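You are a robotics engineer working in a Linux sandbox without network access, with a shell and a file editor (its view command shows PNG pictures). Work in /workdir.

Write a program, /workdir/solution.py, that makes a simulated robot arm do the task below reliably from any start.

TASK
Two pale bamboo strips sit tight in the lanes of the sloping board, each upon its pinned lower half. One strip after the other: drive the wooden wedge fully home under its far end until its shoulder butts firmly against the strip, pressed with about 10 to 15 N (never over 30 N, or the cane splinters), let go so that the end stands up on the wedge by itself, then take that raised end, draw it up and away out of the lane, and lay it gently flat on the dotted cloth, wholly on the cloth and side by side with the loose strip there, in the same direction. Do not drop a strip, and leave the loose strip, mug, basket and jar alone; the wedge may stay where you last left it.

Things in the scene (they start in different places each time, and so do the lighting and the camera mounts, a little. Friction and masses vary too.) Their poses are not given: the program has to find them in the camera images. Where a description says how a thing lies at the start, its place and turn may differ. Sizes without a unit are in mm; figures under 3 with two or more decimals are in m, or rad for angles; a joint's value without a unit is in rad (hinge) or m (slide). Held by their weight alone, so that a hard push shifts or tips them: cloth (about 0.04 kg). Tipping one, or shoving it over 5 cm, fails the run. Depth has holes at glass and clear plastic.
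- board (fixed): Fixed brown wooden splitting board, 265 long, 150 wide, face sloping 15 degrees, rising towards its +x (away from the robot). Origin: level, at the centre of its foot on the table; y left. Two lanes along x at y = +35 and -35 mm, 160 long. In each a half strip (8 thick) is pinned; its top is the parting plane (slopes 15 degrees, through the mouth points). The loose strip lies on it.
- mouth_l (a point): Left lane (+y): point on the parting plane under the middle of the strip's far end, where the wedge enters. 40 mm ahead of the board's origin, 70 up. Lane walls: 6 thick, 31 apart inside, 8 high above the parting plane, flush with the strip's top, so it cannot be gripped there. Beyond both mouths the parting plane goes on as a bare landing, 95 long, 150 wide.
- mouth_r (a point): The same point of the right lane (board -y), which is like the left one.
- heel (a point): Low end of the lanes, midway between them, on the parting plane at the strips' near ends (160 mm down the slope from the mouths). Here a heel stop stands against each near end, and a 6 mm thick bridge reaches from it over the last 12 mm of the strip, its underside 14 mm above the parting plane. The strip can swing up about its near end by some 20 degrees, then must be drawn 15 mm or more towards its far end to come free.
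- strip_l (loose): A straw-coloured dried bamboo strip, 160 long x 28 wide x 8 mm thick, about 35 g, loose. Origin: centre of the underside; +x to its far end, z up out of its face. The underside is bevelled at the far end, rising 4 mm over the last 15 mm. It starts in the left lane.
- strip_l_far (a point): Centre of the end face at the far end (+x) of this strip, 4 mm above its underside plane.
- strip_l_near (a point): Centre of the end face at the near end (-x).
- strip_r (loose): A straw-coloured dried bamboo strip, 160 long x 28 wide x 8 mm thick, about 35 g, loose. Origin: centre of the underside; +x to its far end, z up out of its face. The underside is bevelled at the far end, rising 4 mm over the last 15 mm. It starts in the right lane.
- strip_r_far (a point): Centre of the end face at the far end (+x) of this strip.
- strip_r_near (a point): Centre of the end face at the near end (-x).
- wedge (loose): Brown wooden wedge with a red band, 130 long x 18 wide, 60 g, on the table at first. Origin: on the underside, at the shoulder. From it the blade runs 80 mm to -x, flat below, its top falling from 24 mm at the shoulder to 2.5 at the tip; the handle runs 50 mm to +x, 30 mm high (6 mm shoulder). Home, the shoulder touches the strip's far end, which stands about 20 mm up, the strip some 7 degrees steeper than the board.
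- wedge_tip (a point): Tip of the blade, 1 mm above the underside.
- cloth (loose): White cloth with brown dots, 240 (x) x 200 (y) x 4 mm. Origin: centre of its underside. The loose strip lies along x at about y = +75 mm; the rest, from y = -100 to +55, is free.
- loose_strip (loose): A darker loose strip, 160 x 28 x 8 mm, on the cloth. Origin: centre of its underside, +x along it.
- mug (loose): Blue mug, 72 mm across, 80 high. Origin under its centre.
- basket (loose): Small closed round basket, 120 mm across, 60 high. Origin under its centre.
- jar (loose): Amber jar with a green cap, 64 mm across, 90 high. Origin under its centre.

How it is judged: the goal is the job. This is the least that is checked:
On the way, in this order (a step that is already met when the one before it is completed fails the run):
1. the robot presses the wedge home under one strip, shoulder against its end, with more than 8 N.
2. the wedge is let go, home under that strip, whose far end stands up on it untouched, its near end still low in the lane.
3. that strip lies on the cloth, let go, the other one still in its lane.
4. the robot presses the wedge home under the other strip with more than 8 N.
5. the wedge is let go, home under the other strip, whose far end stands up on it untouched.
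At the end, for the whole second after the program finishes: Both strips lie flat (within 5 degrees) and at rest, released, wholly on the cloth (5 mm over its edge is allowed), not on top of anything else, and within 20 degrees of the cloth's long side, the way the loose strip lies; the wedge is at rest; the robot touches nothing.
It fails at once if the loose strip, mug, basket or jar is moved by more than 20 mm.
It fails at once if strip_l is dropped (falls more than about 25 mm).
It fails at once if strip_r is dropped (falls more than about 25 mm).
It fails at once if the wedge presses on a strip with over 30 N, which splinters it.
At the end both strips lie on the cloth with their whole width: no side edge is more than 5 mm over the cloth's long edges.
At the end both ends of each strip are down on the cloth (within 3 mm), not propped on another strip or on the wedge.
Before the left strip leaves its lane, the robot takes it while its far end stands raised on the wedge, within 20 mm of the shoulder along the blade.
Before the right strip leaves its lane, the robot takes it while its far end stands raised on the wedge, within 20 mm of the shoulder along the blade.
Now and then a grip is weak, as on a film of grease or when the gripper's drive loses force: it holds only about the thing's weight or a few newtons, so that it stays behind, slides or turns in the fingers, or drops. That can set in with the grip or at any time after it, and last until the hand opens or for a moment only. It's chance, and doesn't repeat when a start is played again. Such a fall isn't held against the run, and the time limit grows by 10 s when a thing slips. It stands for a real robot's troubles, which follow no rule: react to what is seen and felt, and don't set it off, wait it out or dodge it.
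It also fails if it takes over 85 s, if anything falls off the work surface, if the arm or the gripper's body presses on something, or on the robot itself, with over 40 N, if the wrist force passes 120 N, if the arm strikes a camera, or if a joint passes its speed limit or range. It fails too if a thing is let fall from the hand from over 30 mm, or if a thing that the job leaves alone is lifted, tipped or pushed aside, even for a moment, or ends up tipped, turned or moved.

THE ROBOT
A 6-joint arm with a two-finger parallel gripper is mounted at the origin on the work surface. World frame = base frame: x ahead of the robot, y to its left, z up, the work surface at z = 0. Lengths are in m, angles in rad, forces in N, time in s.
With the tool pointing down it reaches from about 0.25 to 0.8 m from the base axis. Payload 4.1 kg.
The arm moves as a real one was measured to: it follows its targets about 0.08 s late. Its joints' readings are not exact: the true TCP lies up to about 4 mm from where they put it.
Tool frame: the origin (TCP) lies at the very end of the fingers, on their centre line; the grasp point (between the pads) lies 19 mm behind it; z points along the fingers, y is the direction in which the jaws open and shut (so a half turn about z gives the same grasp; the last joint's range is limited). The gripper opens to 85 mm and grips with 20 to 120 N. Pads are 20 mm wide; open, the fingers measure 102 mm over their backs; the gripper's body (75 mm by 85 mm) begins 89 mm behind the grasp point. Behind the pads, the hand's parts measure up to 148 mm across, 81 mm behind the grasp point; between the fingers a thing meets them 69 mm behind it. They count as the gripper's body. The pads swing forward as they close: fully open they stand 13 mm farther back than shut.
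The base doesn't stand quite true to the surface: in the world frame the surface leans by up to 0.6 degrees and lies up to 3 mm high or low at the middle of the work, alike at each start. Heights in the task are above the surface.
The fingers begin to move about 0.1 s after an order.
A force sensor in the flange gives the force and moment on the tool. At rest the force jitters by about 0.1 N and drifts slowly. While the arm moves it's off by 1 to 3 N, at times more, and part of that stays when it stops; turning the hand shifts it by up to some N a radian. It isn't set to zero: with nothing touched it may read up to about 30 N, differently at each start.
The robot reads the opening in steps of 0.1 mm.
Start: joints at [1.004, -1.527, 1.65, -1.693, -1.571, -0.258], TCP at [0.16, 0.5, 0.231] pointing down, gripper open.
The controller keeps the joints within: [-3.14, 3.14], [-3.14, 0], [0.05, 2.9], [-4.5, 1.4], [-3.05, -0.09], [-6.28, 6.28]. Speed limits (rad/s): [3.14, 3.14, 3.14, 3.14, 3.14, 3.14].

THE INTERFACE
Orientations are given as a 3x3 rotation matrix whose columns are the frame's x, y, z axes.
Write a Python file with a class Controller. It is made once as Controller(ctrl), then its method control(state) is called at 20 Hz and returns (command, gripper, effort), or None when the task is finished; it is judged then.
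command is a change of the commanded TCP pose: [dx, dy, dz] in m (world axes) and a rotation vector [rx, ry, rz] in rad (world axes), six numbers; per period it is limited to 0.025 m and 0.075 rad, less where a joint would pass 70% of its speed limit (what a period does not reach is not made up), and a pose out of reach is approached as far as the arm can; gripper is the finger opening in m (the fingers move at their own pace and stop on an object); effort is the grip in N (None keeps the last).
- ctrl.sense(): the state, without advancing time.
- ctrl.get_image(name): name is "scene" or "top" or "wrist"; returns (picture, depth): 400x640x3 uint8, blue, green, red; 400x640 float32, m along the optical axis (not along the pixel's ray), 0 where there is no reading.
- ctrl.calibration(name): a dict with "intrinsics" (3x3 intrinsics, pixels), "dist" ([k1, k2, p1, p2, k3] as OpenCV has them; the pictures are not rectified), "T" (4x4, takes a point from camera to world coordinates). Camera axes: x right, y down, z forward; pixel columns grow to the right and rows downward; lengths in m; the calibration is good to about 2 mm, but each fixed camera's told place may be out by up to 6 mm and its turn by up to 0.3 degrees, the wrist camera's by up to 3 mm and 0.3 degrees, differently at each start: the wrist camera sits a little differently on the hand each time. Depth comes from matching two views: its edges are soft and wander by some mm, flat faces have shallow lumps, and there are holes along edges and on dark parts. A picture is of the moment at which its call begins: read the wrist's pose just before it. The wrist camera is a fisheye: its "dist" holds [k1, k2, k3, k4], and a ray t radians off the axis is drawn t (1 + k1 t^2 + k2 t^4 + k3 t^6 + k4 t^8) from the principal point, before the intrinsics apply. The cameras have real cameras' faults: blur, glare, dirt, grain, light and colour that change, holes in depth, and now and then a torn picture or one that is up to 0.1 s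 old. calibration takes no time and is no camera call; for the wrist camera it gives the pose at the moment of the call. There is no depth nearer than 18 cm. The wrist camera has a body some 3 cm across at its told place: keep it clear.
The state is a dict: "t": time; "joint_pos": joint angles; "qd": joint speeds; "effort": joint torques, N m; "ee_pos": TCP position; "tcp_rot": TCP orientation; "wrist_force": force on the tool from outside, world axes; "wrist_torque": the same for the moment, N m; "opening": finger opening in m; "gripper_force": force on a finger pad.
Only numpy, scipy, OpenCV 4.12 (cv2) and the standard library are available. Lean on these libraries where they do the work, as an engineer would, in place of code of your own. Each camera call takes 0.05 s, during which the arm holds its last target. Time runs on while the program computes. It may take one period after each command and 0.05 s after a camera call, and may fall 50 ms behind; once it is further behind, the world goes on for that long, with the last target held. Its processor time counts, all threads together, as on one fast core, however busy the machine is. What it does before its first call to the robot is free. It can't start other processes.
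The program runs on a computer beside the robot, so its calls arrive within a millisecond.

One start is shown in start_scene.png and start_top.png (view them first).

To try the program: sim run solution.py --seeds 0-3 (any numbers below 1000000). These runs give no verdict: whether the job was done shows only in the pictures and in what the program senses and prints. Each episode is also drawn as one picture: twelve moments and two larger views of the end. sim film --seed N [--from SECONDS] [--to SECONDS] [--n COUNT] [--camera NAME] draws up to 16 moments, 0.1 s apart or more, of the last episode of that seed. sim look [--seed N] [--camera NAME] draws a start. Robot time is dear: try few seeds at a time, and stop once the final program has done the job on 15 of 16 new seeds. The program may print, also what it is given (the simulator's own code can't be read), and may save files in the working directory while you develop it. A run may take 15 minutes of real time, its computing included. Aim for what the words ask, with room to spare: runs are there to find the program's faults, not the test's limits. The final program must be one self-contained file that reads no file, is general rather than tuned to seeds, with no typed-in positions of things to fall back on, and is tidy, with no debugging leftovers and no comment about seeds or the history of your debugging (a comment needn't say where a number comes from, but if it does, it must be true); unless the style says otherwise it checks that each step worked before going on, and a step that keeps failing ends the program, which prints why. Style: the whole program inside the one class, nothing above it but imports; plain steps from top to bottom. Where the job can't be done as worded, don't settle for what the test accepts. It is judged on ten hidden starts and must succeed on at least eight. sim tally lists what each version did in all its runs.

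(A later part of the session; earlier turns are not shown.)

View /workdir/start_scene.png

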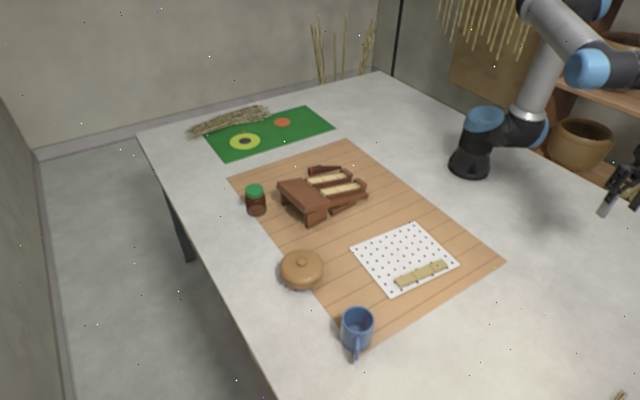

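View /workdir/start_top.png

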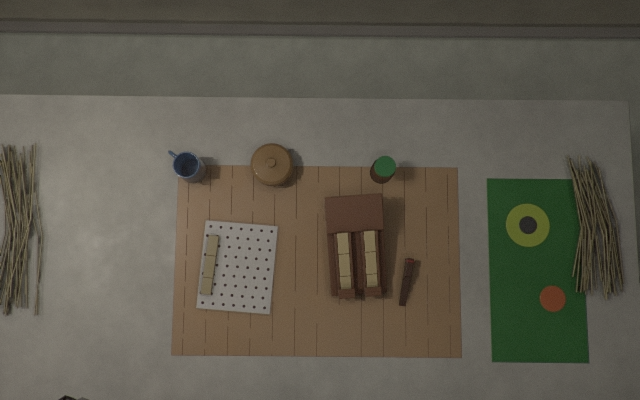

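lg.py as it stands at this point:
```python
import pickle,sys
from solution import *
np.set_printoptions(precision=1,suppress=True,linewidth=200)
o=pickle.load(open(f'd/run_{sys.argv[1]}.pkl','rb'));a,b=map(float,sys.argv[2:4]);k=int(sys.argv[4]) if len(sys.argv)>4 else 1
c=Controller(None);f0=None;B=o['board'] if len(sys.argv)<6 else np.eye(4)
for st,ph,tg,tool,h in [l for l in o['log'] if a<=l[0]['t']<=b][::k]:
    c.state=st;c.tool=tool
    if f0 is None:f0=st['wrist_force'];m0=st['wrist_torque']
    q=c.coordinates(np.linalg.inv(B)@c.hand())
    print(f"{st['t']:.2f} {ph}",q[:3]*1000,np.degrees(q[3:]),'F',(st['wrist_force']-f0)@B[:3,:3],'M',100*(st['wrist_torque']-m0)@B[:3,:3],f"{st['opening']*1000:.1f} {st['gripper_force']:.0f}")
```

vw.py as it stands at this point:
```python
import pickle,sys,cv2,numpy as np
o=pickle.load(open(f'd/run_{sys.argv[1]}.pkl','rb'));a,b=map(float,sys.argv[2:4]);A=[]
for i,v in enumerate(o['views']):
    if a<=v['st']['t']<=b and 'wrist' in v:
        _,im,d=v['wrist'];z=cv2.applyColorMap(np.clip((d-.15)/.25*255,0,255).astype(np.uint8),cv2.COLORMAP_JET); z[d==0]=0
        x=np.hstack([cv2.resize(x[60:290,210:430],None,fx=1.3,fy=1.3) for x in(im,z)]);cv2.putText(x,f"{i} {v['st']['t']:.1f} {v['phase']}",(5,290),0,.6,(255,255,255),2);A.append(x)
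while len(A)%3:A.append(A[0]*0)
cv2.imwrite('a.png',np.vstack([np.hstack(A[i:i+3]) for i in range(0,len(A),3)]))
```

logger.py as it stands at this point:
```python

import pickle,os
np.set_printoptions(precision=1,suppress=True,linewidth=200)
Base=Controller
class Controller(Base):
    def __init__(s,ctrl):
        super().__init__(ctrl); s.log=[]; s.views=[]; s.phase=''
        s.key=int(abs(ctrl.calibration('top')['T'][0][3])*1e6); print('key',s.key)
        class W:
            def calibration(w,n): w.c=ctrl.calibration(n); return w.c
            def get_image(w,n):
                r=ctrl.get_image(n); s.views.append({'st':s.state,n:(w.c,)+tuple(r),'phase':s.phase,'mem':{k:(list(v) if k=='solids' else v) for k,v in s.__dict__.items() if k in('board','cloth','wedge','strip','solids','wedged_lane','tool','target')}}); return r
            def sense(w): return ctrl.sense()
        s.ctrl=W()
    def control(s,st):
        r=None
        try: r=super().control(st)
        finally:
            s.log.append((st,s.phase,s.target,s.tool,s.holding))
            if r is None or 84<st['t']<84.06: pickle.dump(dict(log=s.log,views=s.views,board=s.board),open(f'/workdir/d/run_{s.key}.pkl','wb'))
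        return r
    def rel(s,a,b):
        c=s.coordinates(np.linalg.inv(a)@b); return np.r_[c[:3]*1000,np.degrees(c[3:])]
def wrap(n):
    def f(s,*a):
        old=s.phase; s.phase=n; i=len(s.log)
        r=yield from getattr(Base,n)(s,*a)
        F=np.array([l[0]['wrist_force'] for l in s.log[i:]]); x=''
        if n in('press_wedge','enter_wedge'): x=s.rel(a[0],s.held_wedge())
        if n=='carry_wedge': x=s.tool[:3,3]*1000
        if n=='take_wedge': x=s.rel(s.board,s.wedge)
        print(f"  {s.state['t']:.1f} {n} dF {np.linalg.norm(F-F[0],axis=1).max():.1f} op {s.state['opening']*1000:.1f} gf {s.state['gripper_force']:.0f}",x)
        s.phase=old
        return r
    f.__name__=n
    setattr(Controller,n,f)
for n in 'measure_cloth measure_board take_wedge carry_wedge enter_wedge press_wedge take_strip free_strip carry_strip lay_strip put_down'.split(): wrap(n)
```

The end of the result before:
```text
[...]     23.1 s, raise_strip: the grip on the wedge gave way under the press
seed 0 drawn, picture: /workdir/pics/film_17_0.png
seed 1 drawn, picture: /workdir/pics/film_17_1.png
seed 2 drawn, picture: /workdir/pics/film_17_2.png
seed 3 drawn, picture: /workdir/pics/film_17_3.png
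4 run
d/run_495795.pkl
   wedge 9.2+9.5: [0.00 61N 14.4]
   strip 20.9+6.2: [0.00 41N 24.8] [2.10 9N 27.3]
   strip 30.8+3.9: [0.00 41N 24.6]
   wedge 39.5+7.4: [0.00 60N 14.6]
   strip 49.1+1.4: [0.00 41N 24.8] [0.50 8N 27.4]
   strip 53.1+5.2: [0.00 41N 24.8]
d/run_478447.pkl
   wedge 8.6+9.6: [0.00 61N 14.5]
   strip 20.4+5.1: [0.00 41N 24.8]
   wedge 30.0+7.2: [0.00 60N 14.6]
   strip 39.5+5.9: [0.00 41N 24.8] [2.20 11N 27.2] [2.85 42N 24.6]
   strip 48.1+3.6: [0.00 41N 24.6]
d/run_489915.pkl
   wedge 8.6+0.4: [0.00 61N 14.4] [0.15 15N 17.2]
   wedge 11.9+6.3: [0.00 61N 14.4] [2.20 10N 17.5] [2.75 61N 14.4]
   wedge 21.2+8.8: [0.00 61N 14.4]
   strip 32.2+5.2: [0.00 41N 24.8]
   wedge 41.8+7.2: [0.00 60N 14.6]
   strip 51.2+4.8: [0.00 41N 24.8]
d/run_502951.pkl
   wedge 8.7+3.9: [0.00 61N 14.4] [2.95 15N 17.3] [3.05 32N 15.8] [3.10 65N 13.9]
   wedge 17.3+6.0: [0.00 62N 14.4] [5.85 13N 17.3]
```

```bash
cd /workdir; sed -i 's/for l in s.log\[i:\]\]/for l in s.log[max(i-1,0):]]/' logger.py; python3 lg.py 502951 11.4 13 2; python3 lg.py 495795 23.8 27.6 3 w; python3 lg.py 489915 15 18.5 3 w; python3 vw.py 502951 11 17; cp a.png b.png; python3 vw.py 495795 22 31; sim film --seed 0 --from 23 --to 31 --n 12; sim film --seed 2 --from 13.8 --to 19 --n 12
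```

View /workdir/a.png

View /workdir/b.png

```text
11.44 carry_wedge [ 65.7 -35.   27.6] [-0.   0.1  0. ] F [0. 0. 0.] M [0. 0. 0.] 14.4 61
11.54 carry_wedge [ 79.7 -35.1  26.9] [-0.   0.5  0. ] F [ 1.2 -0.1  0.5] M [  1.8 -14.   -1.3] 14.4 61
11.64 carry_wedge [ 96.2 -35.1  25.8] [-0.   0.9 -0. ] F [ 3.3 -0.9 -0.3] M [  0.5 -33.6  -2.4] 14.4 61
11.74 carry_wedge [105.9 -35.   25.1] [ 0.   1.2 -0. ] F [3.1 0.2 0.1] M [  2.2 -32.2  -1.8] 17.4 10
11.84 carry_wedge [107.8 -35.   21.1] [ 0.   1.2 -0. ] F [2.1 0.1 0.2] M [  0.4 -20.7  -0.9] 13.9 65
11.94 carry_wedge [108.3 -35.1  15.5] [ 0.   1.3 -0. ] F [ 6.1 -0.   5.2] M [ -4.4 -66.2  -0.2] 13.9 66
12.04 carry_wedge [108.1 -35.1  18.1] [ 0.   1.3 -0. ] F [ 2.1 -0.2  0.3] M [  1.  -20.   -2.8] 13.9 66
12.14 put_down [108.2 -35.1  18.6] [ 0.   1.3 -0. ] F [ 2.2 -0.3 -0.2] M [  0.9 -17.1  -0.6] 13.9 66
12.29 put_down [108.1 -35.1  18.6] [ 0.   1.3 -0. ] F [ 2.3 -0.3 -0.4] M [ -0.5 -17.3  -0.6] 13.9 66
12.39 put_down [108.1 -35.1  18.5] [ 0.   1.3 -0. ] F [ 2.2 -0.1  0.3] M [  0.6 -16.5  -2.6] 13.9 66
12.49 put_down [108.6 -35.1  16.7] [ 0.   1.3 -0. ] F [3.4 0.  3.3] M [ 12.1 -17.1  -4.6] 13.9 66
12.59 put_down [109.1 -35.2  14.7] [ 0.   1.3 -0.1] F [4.4 0.5 6.3] M [ 17.3 -33.8  -7.3] 13.9 66
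12.69 carry_wedge [109.6 -35.2  12.7] [ 0.   1.4 -0.1] F [5.9 0.2 8.1] M [ 13.8 -69.2  -6.5] 13.9 66
12.79 carry_wedge [109.7 -35.2  11.3] [ 0.   1.4 -0.1] F [ 5.6 -0.3  7.4] M [  2.6 -61.9  -0.8] 13.9 66
12.89 carry_wedge [109.1 -35.   10.5] [ 0.   1.3 -0. ] F [ 2.3 -0.4  0.6] M [ -0.5 -20.8  -1.7] 27.3 0
12.99 take_wedge [109.1 -35.   10.4] [ 0.   1.3 -0. ] F [ 2.3 -0.2  0.8] M [  1.3 -21.4  -1. ] 42.3 0
23.88 carry_strip [686.3 134.8 112.4] [-10.   15.   -0.4] F [0. 0. 0.] M [0. 0. 0.] 27.4 8
24.02 put_down [685.7 135.5 112.1] [-10.   14.9  -0.4] F [-0.1  0.6 -0.9] M [4.3 1.8 1.9] 27.4 8
24.23 put_down [685.6 135.5 112. ] [-10.   14.9  -0.4] F [ 0.3  0.5 -0.4] M [3.3 2.1 2.8] 27.4 8
24.38 put_down [685.7 135.5 108.5] [-10.   14.9  -0.4] F [-0.1  0.9  0.2] M [ 2.6 -0.4  3. ] 27.4 8
24.52 put_down [685.7 135.5  96.5] [-10.   14.9  -0.4] F [-0.3  0.   0.6] M [5.2 0.5 3. ] 27.4 8
24.68 put_down [685.7 135.5  79.6] [-10.   14.9  -0.4] F [-0.3  1.1 -0.1] M [5.4 2.9 0.5] 27.4 8
24.82 put_down [685.6 135.5  63.7] [-10.   14.9  -0.4] F [-0.1  0.9 -1.7] M [5.4 4.7 2. ] 27.4 8
24.98 put_down [685.5 135.5  54. ] [-10.   14.9  -0.4] F [ 0.4  0.6 -0.5] M [ 8.1 -1.1  1.5] 27.4 7
25.12 put_down [686.6 135.4  50.3] [-10.   14.9  -0.4] F [-0.1  0.6  0.7] M [ 5.2 -0.4  1.3] 27.4 7
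25.27 put_down [689.  134.9  40.4] [-10.   14.9  -0.4] F [0.3 0.4 0.6] M [ 4.4 -3.9  3.1] 27.4 7
25.43 put_down [690.5 134.6  31.8] [-10.   14.9  -0.4] F [ 0.2  0.7 -0.4] M [ 3.3 -2.7  3.8] 27.4 7
25.57 put_down [691.1 134.5  24.7] [-10.   14.9  -0.4] F [0.7 0.4 0. ] M [ 5.2 -2.7  1.1] 27.4 7
25.73 put_down [691.2 134.5  21.5] [-10.   14.9  -0.4] F [-0.3  0.7  0.7] M [5.2 9.7 2.1] 27.4 7
25.88 put_down [691.3 134.5  20.2] [-10.   14.9  -0.4] F [0.1 0.8 0.6] M [ 3.  -0.9  1.8] 27.4 7
26.02 put_down [691.3 134.5  18.4] [-10.   14.9  -0.4] F [0.1 0.7 0.6] M [ 5.4 -0.9  2.9] 27.4 7
26.18 put_down [691.3 134.5  16.6] [-10.   14.9  -0.4] F [0.3 0.7 0.1] M [ 2.9 -1.5  1.9] 27.4 7
26.32 put_down [691.3 134.5  14.8] [-10.   14.9  -0.4] F [0.  0.5 0.1] M [ 3.6 -0.   3.7] 27.4 7
26.48 put_down [691.3 134.5  13. ] [-10.   14.9  -0.4] F [0.1 0.3 0.2] M [ 2.8 -0.1  1.7] 27.4 7
26.62 put_down [691.3 134.5  11.2] [-10.   14.9  -0.4] F [0.1 0.4 0.2] M [ 4.  -0.5  2.7] 27.4 7
26.77 put_down [691.3 134.5   9.4] [-10.   14.9  -0.4] F [ 0.1  0.5 -0. ] M [ 3.2 -1.4  3. ] 27.4 7
26.93 put_down [691.3 134.5   7.6] [-10.   14.9  -0.4] F [0.  0.8 0.1] M [ 2.6 -1.1  2.4] 27.4 7
27.07 put_down [691.3 134.5   5.8] [-10.   14.9  -0.4] F [0.5 0.7 0.1] M [ 3.3 -1.1  3.5] 27.4 7
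27.23 carry_strip [691.4 134.5   4.5] [-10.   14.9  -0.4] F [-5.2  0.9  9.7] M [-8.3 98.  -4.9] 27.4 13
27.38 carry_strip [691.3 134.5   4.7] [-10.   14.9  -0.4] F [ 0.1  0.9 -0.1] M [5.1 1.8 2.3] 40.9 0
27.52 carry_strip [691.1 134.5   5.7] [-10.   14.9  -0.4] F [ 0.5  1.  -1.4] M [5.7 5.1 2.3] 44.0 0
15.04 put_down [ 590.9 -329.3  126.2] [ 5.   8.8 -0. ] F [0. 0. 0.] M [0. 0. 0.] 14.4 61
15.19 put_down [ 582.1 -353.3  128.1] [ 6.9  7.9 -0. ] F [ 0.4  1.5 -0.8] M [-5.  -0.8  0.7] 14.4 61
15.34 put_down [ 578.2 -364.   128.8] [7.8 7.5 0. ] F [0.4 0.9 0.1] M [-3.8 -2.9 -0.2] 14.4 61
15.54 put_down [ 577.9 -364.7  128.8] [7.9 7.5 0. ] F [ 0.6  1.5 -0. ] M [ 7.4 -7.2  1.5] 14.4 61
15.69 put_down [ 578.  -364.8  126.5] [ 7.9  7.5 -0. ] F [0.6 1.4 0.6] M [ 8.  -8.7  2.5] 14.4 61
15.84 put_down [ 578.  -364.8  118.3] [ 7.9  7.5 -0. ] F [0.3 1.1 0.9] M [ 9.  -8.4  2.3] 14.4 61
15.99 put_down [ 578.  -364.8  105.1] [ 7.9  7.5 -0. ] F [0.2 0.3 0.5] M [ 9.4 -6.6  3. ] 14.4 61
16.14 put_down [ 578.  -364.7   88.6] [7.9 7.5 0. ] F [-0.4  1.1  0.1] M [ 9.3 -7.9  1.6] 14.4 61
16.29 put_down [ 578.  -364.7   71.4] [7.9 7.5 0. ] F [0.8 1.2 0. ] M [ 8.4 -8.5  2.4] 14.4 61
16.44 put_down [ 577.9 -364.7   55.6] [7.9 7.5 0. ] F [ 0.5  1.2 -0.4] M [ 7.2 -6.2  0.7] 14.4 61
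16.59 put_down [ 577.9 -364.6   43.7] [7.9 7.5 0. ] F [ 0.6  0.7 -0. ] M [ 7.8 -7.5  2.8] 14.4 61
16.74 put_down [ 577.9 -364.6   37.2] [7.9 7.5 0. ] F [ 0.2  0.6 -0.1] M [ 7.5 -5.9  2.4] 14.4 61
16.89 put_down [ 578.4 -364.7   34.7] [ 7.9  7.5 -0. ] F [-0.1  0.3  1.1] M [ 7.3 -8.2  2.4] 14.4 61
17.04 put_down [ 579.5 -364.5   27.8] [7.9 7.5 0. ] F [0.4 0.9 0. ] M [ 7.4 -7.7  2.8] 14.4 61
17.19 put_down [ 580.1 -364.4   21.8] [7.9 7.5 0. ] F [0.6 0.9 1.5] M [ 10.7 -18.6   2.1] 14.4 62
17.34 put_down [ 580.9 -364.6   18.7] [ 8.   7.6 -0.1] F [3.6 1.7 7. ] M [ 15.6 -70.9   2.5] 14.4 62
17.49 put_down [ 581.  -364.6   17.7] [ 8.   7.6 -0.1] F [3.5 1.1 6.8] M [ 15.1 -61.    0.4] 14.4 62
17.64 put_down [ 581.  -364.6   15.9] [ 8.   7.6 -0.1] F [3.5 1.2 7.7] M [ 16.2 -67.3   0.8] 14.4 62
17.79 put_down [ 581.  -364.6   14.1] [ 8.   7.6 -0.1] F [3.1 1.3 7.2] M [ 16.2 -59.7   1.9] 14.4 62
17.94 put_down [ 581.  -364.6   12.3] [ 8.   7.6 -0.1] F [3.4 1.2 7.3] M [ 14.1 -61.2   2.8] 14.4 62
18.09 put_down [ 581.  -364.6   10.5] [ 8.   7.6 -0.1] F [3.5 1.2 6.9] M [ 10.6 -53.4   3.4] 14.4 62
18.24 put_down [ 581.  -364.6    8.7] [ 8.   7.6 -0.1] F [4.3 2.1 8.8] M [ 22.9 -68.6   2.5] 14.4 62
18.39 carry_wedge [ 581.  -364.6    8.8] [ 8.   7.6 -0.1] F [2.8 1.7 6. ] M [ 17.7 -47.2   1. ] 14.4 62
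picture: /workdir/pics/part_1_0.png
picture: /workdir/pics/part_2_2.png
```

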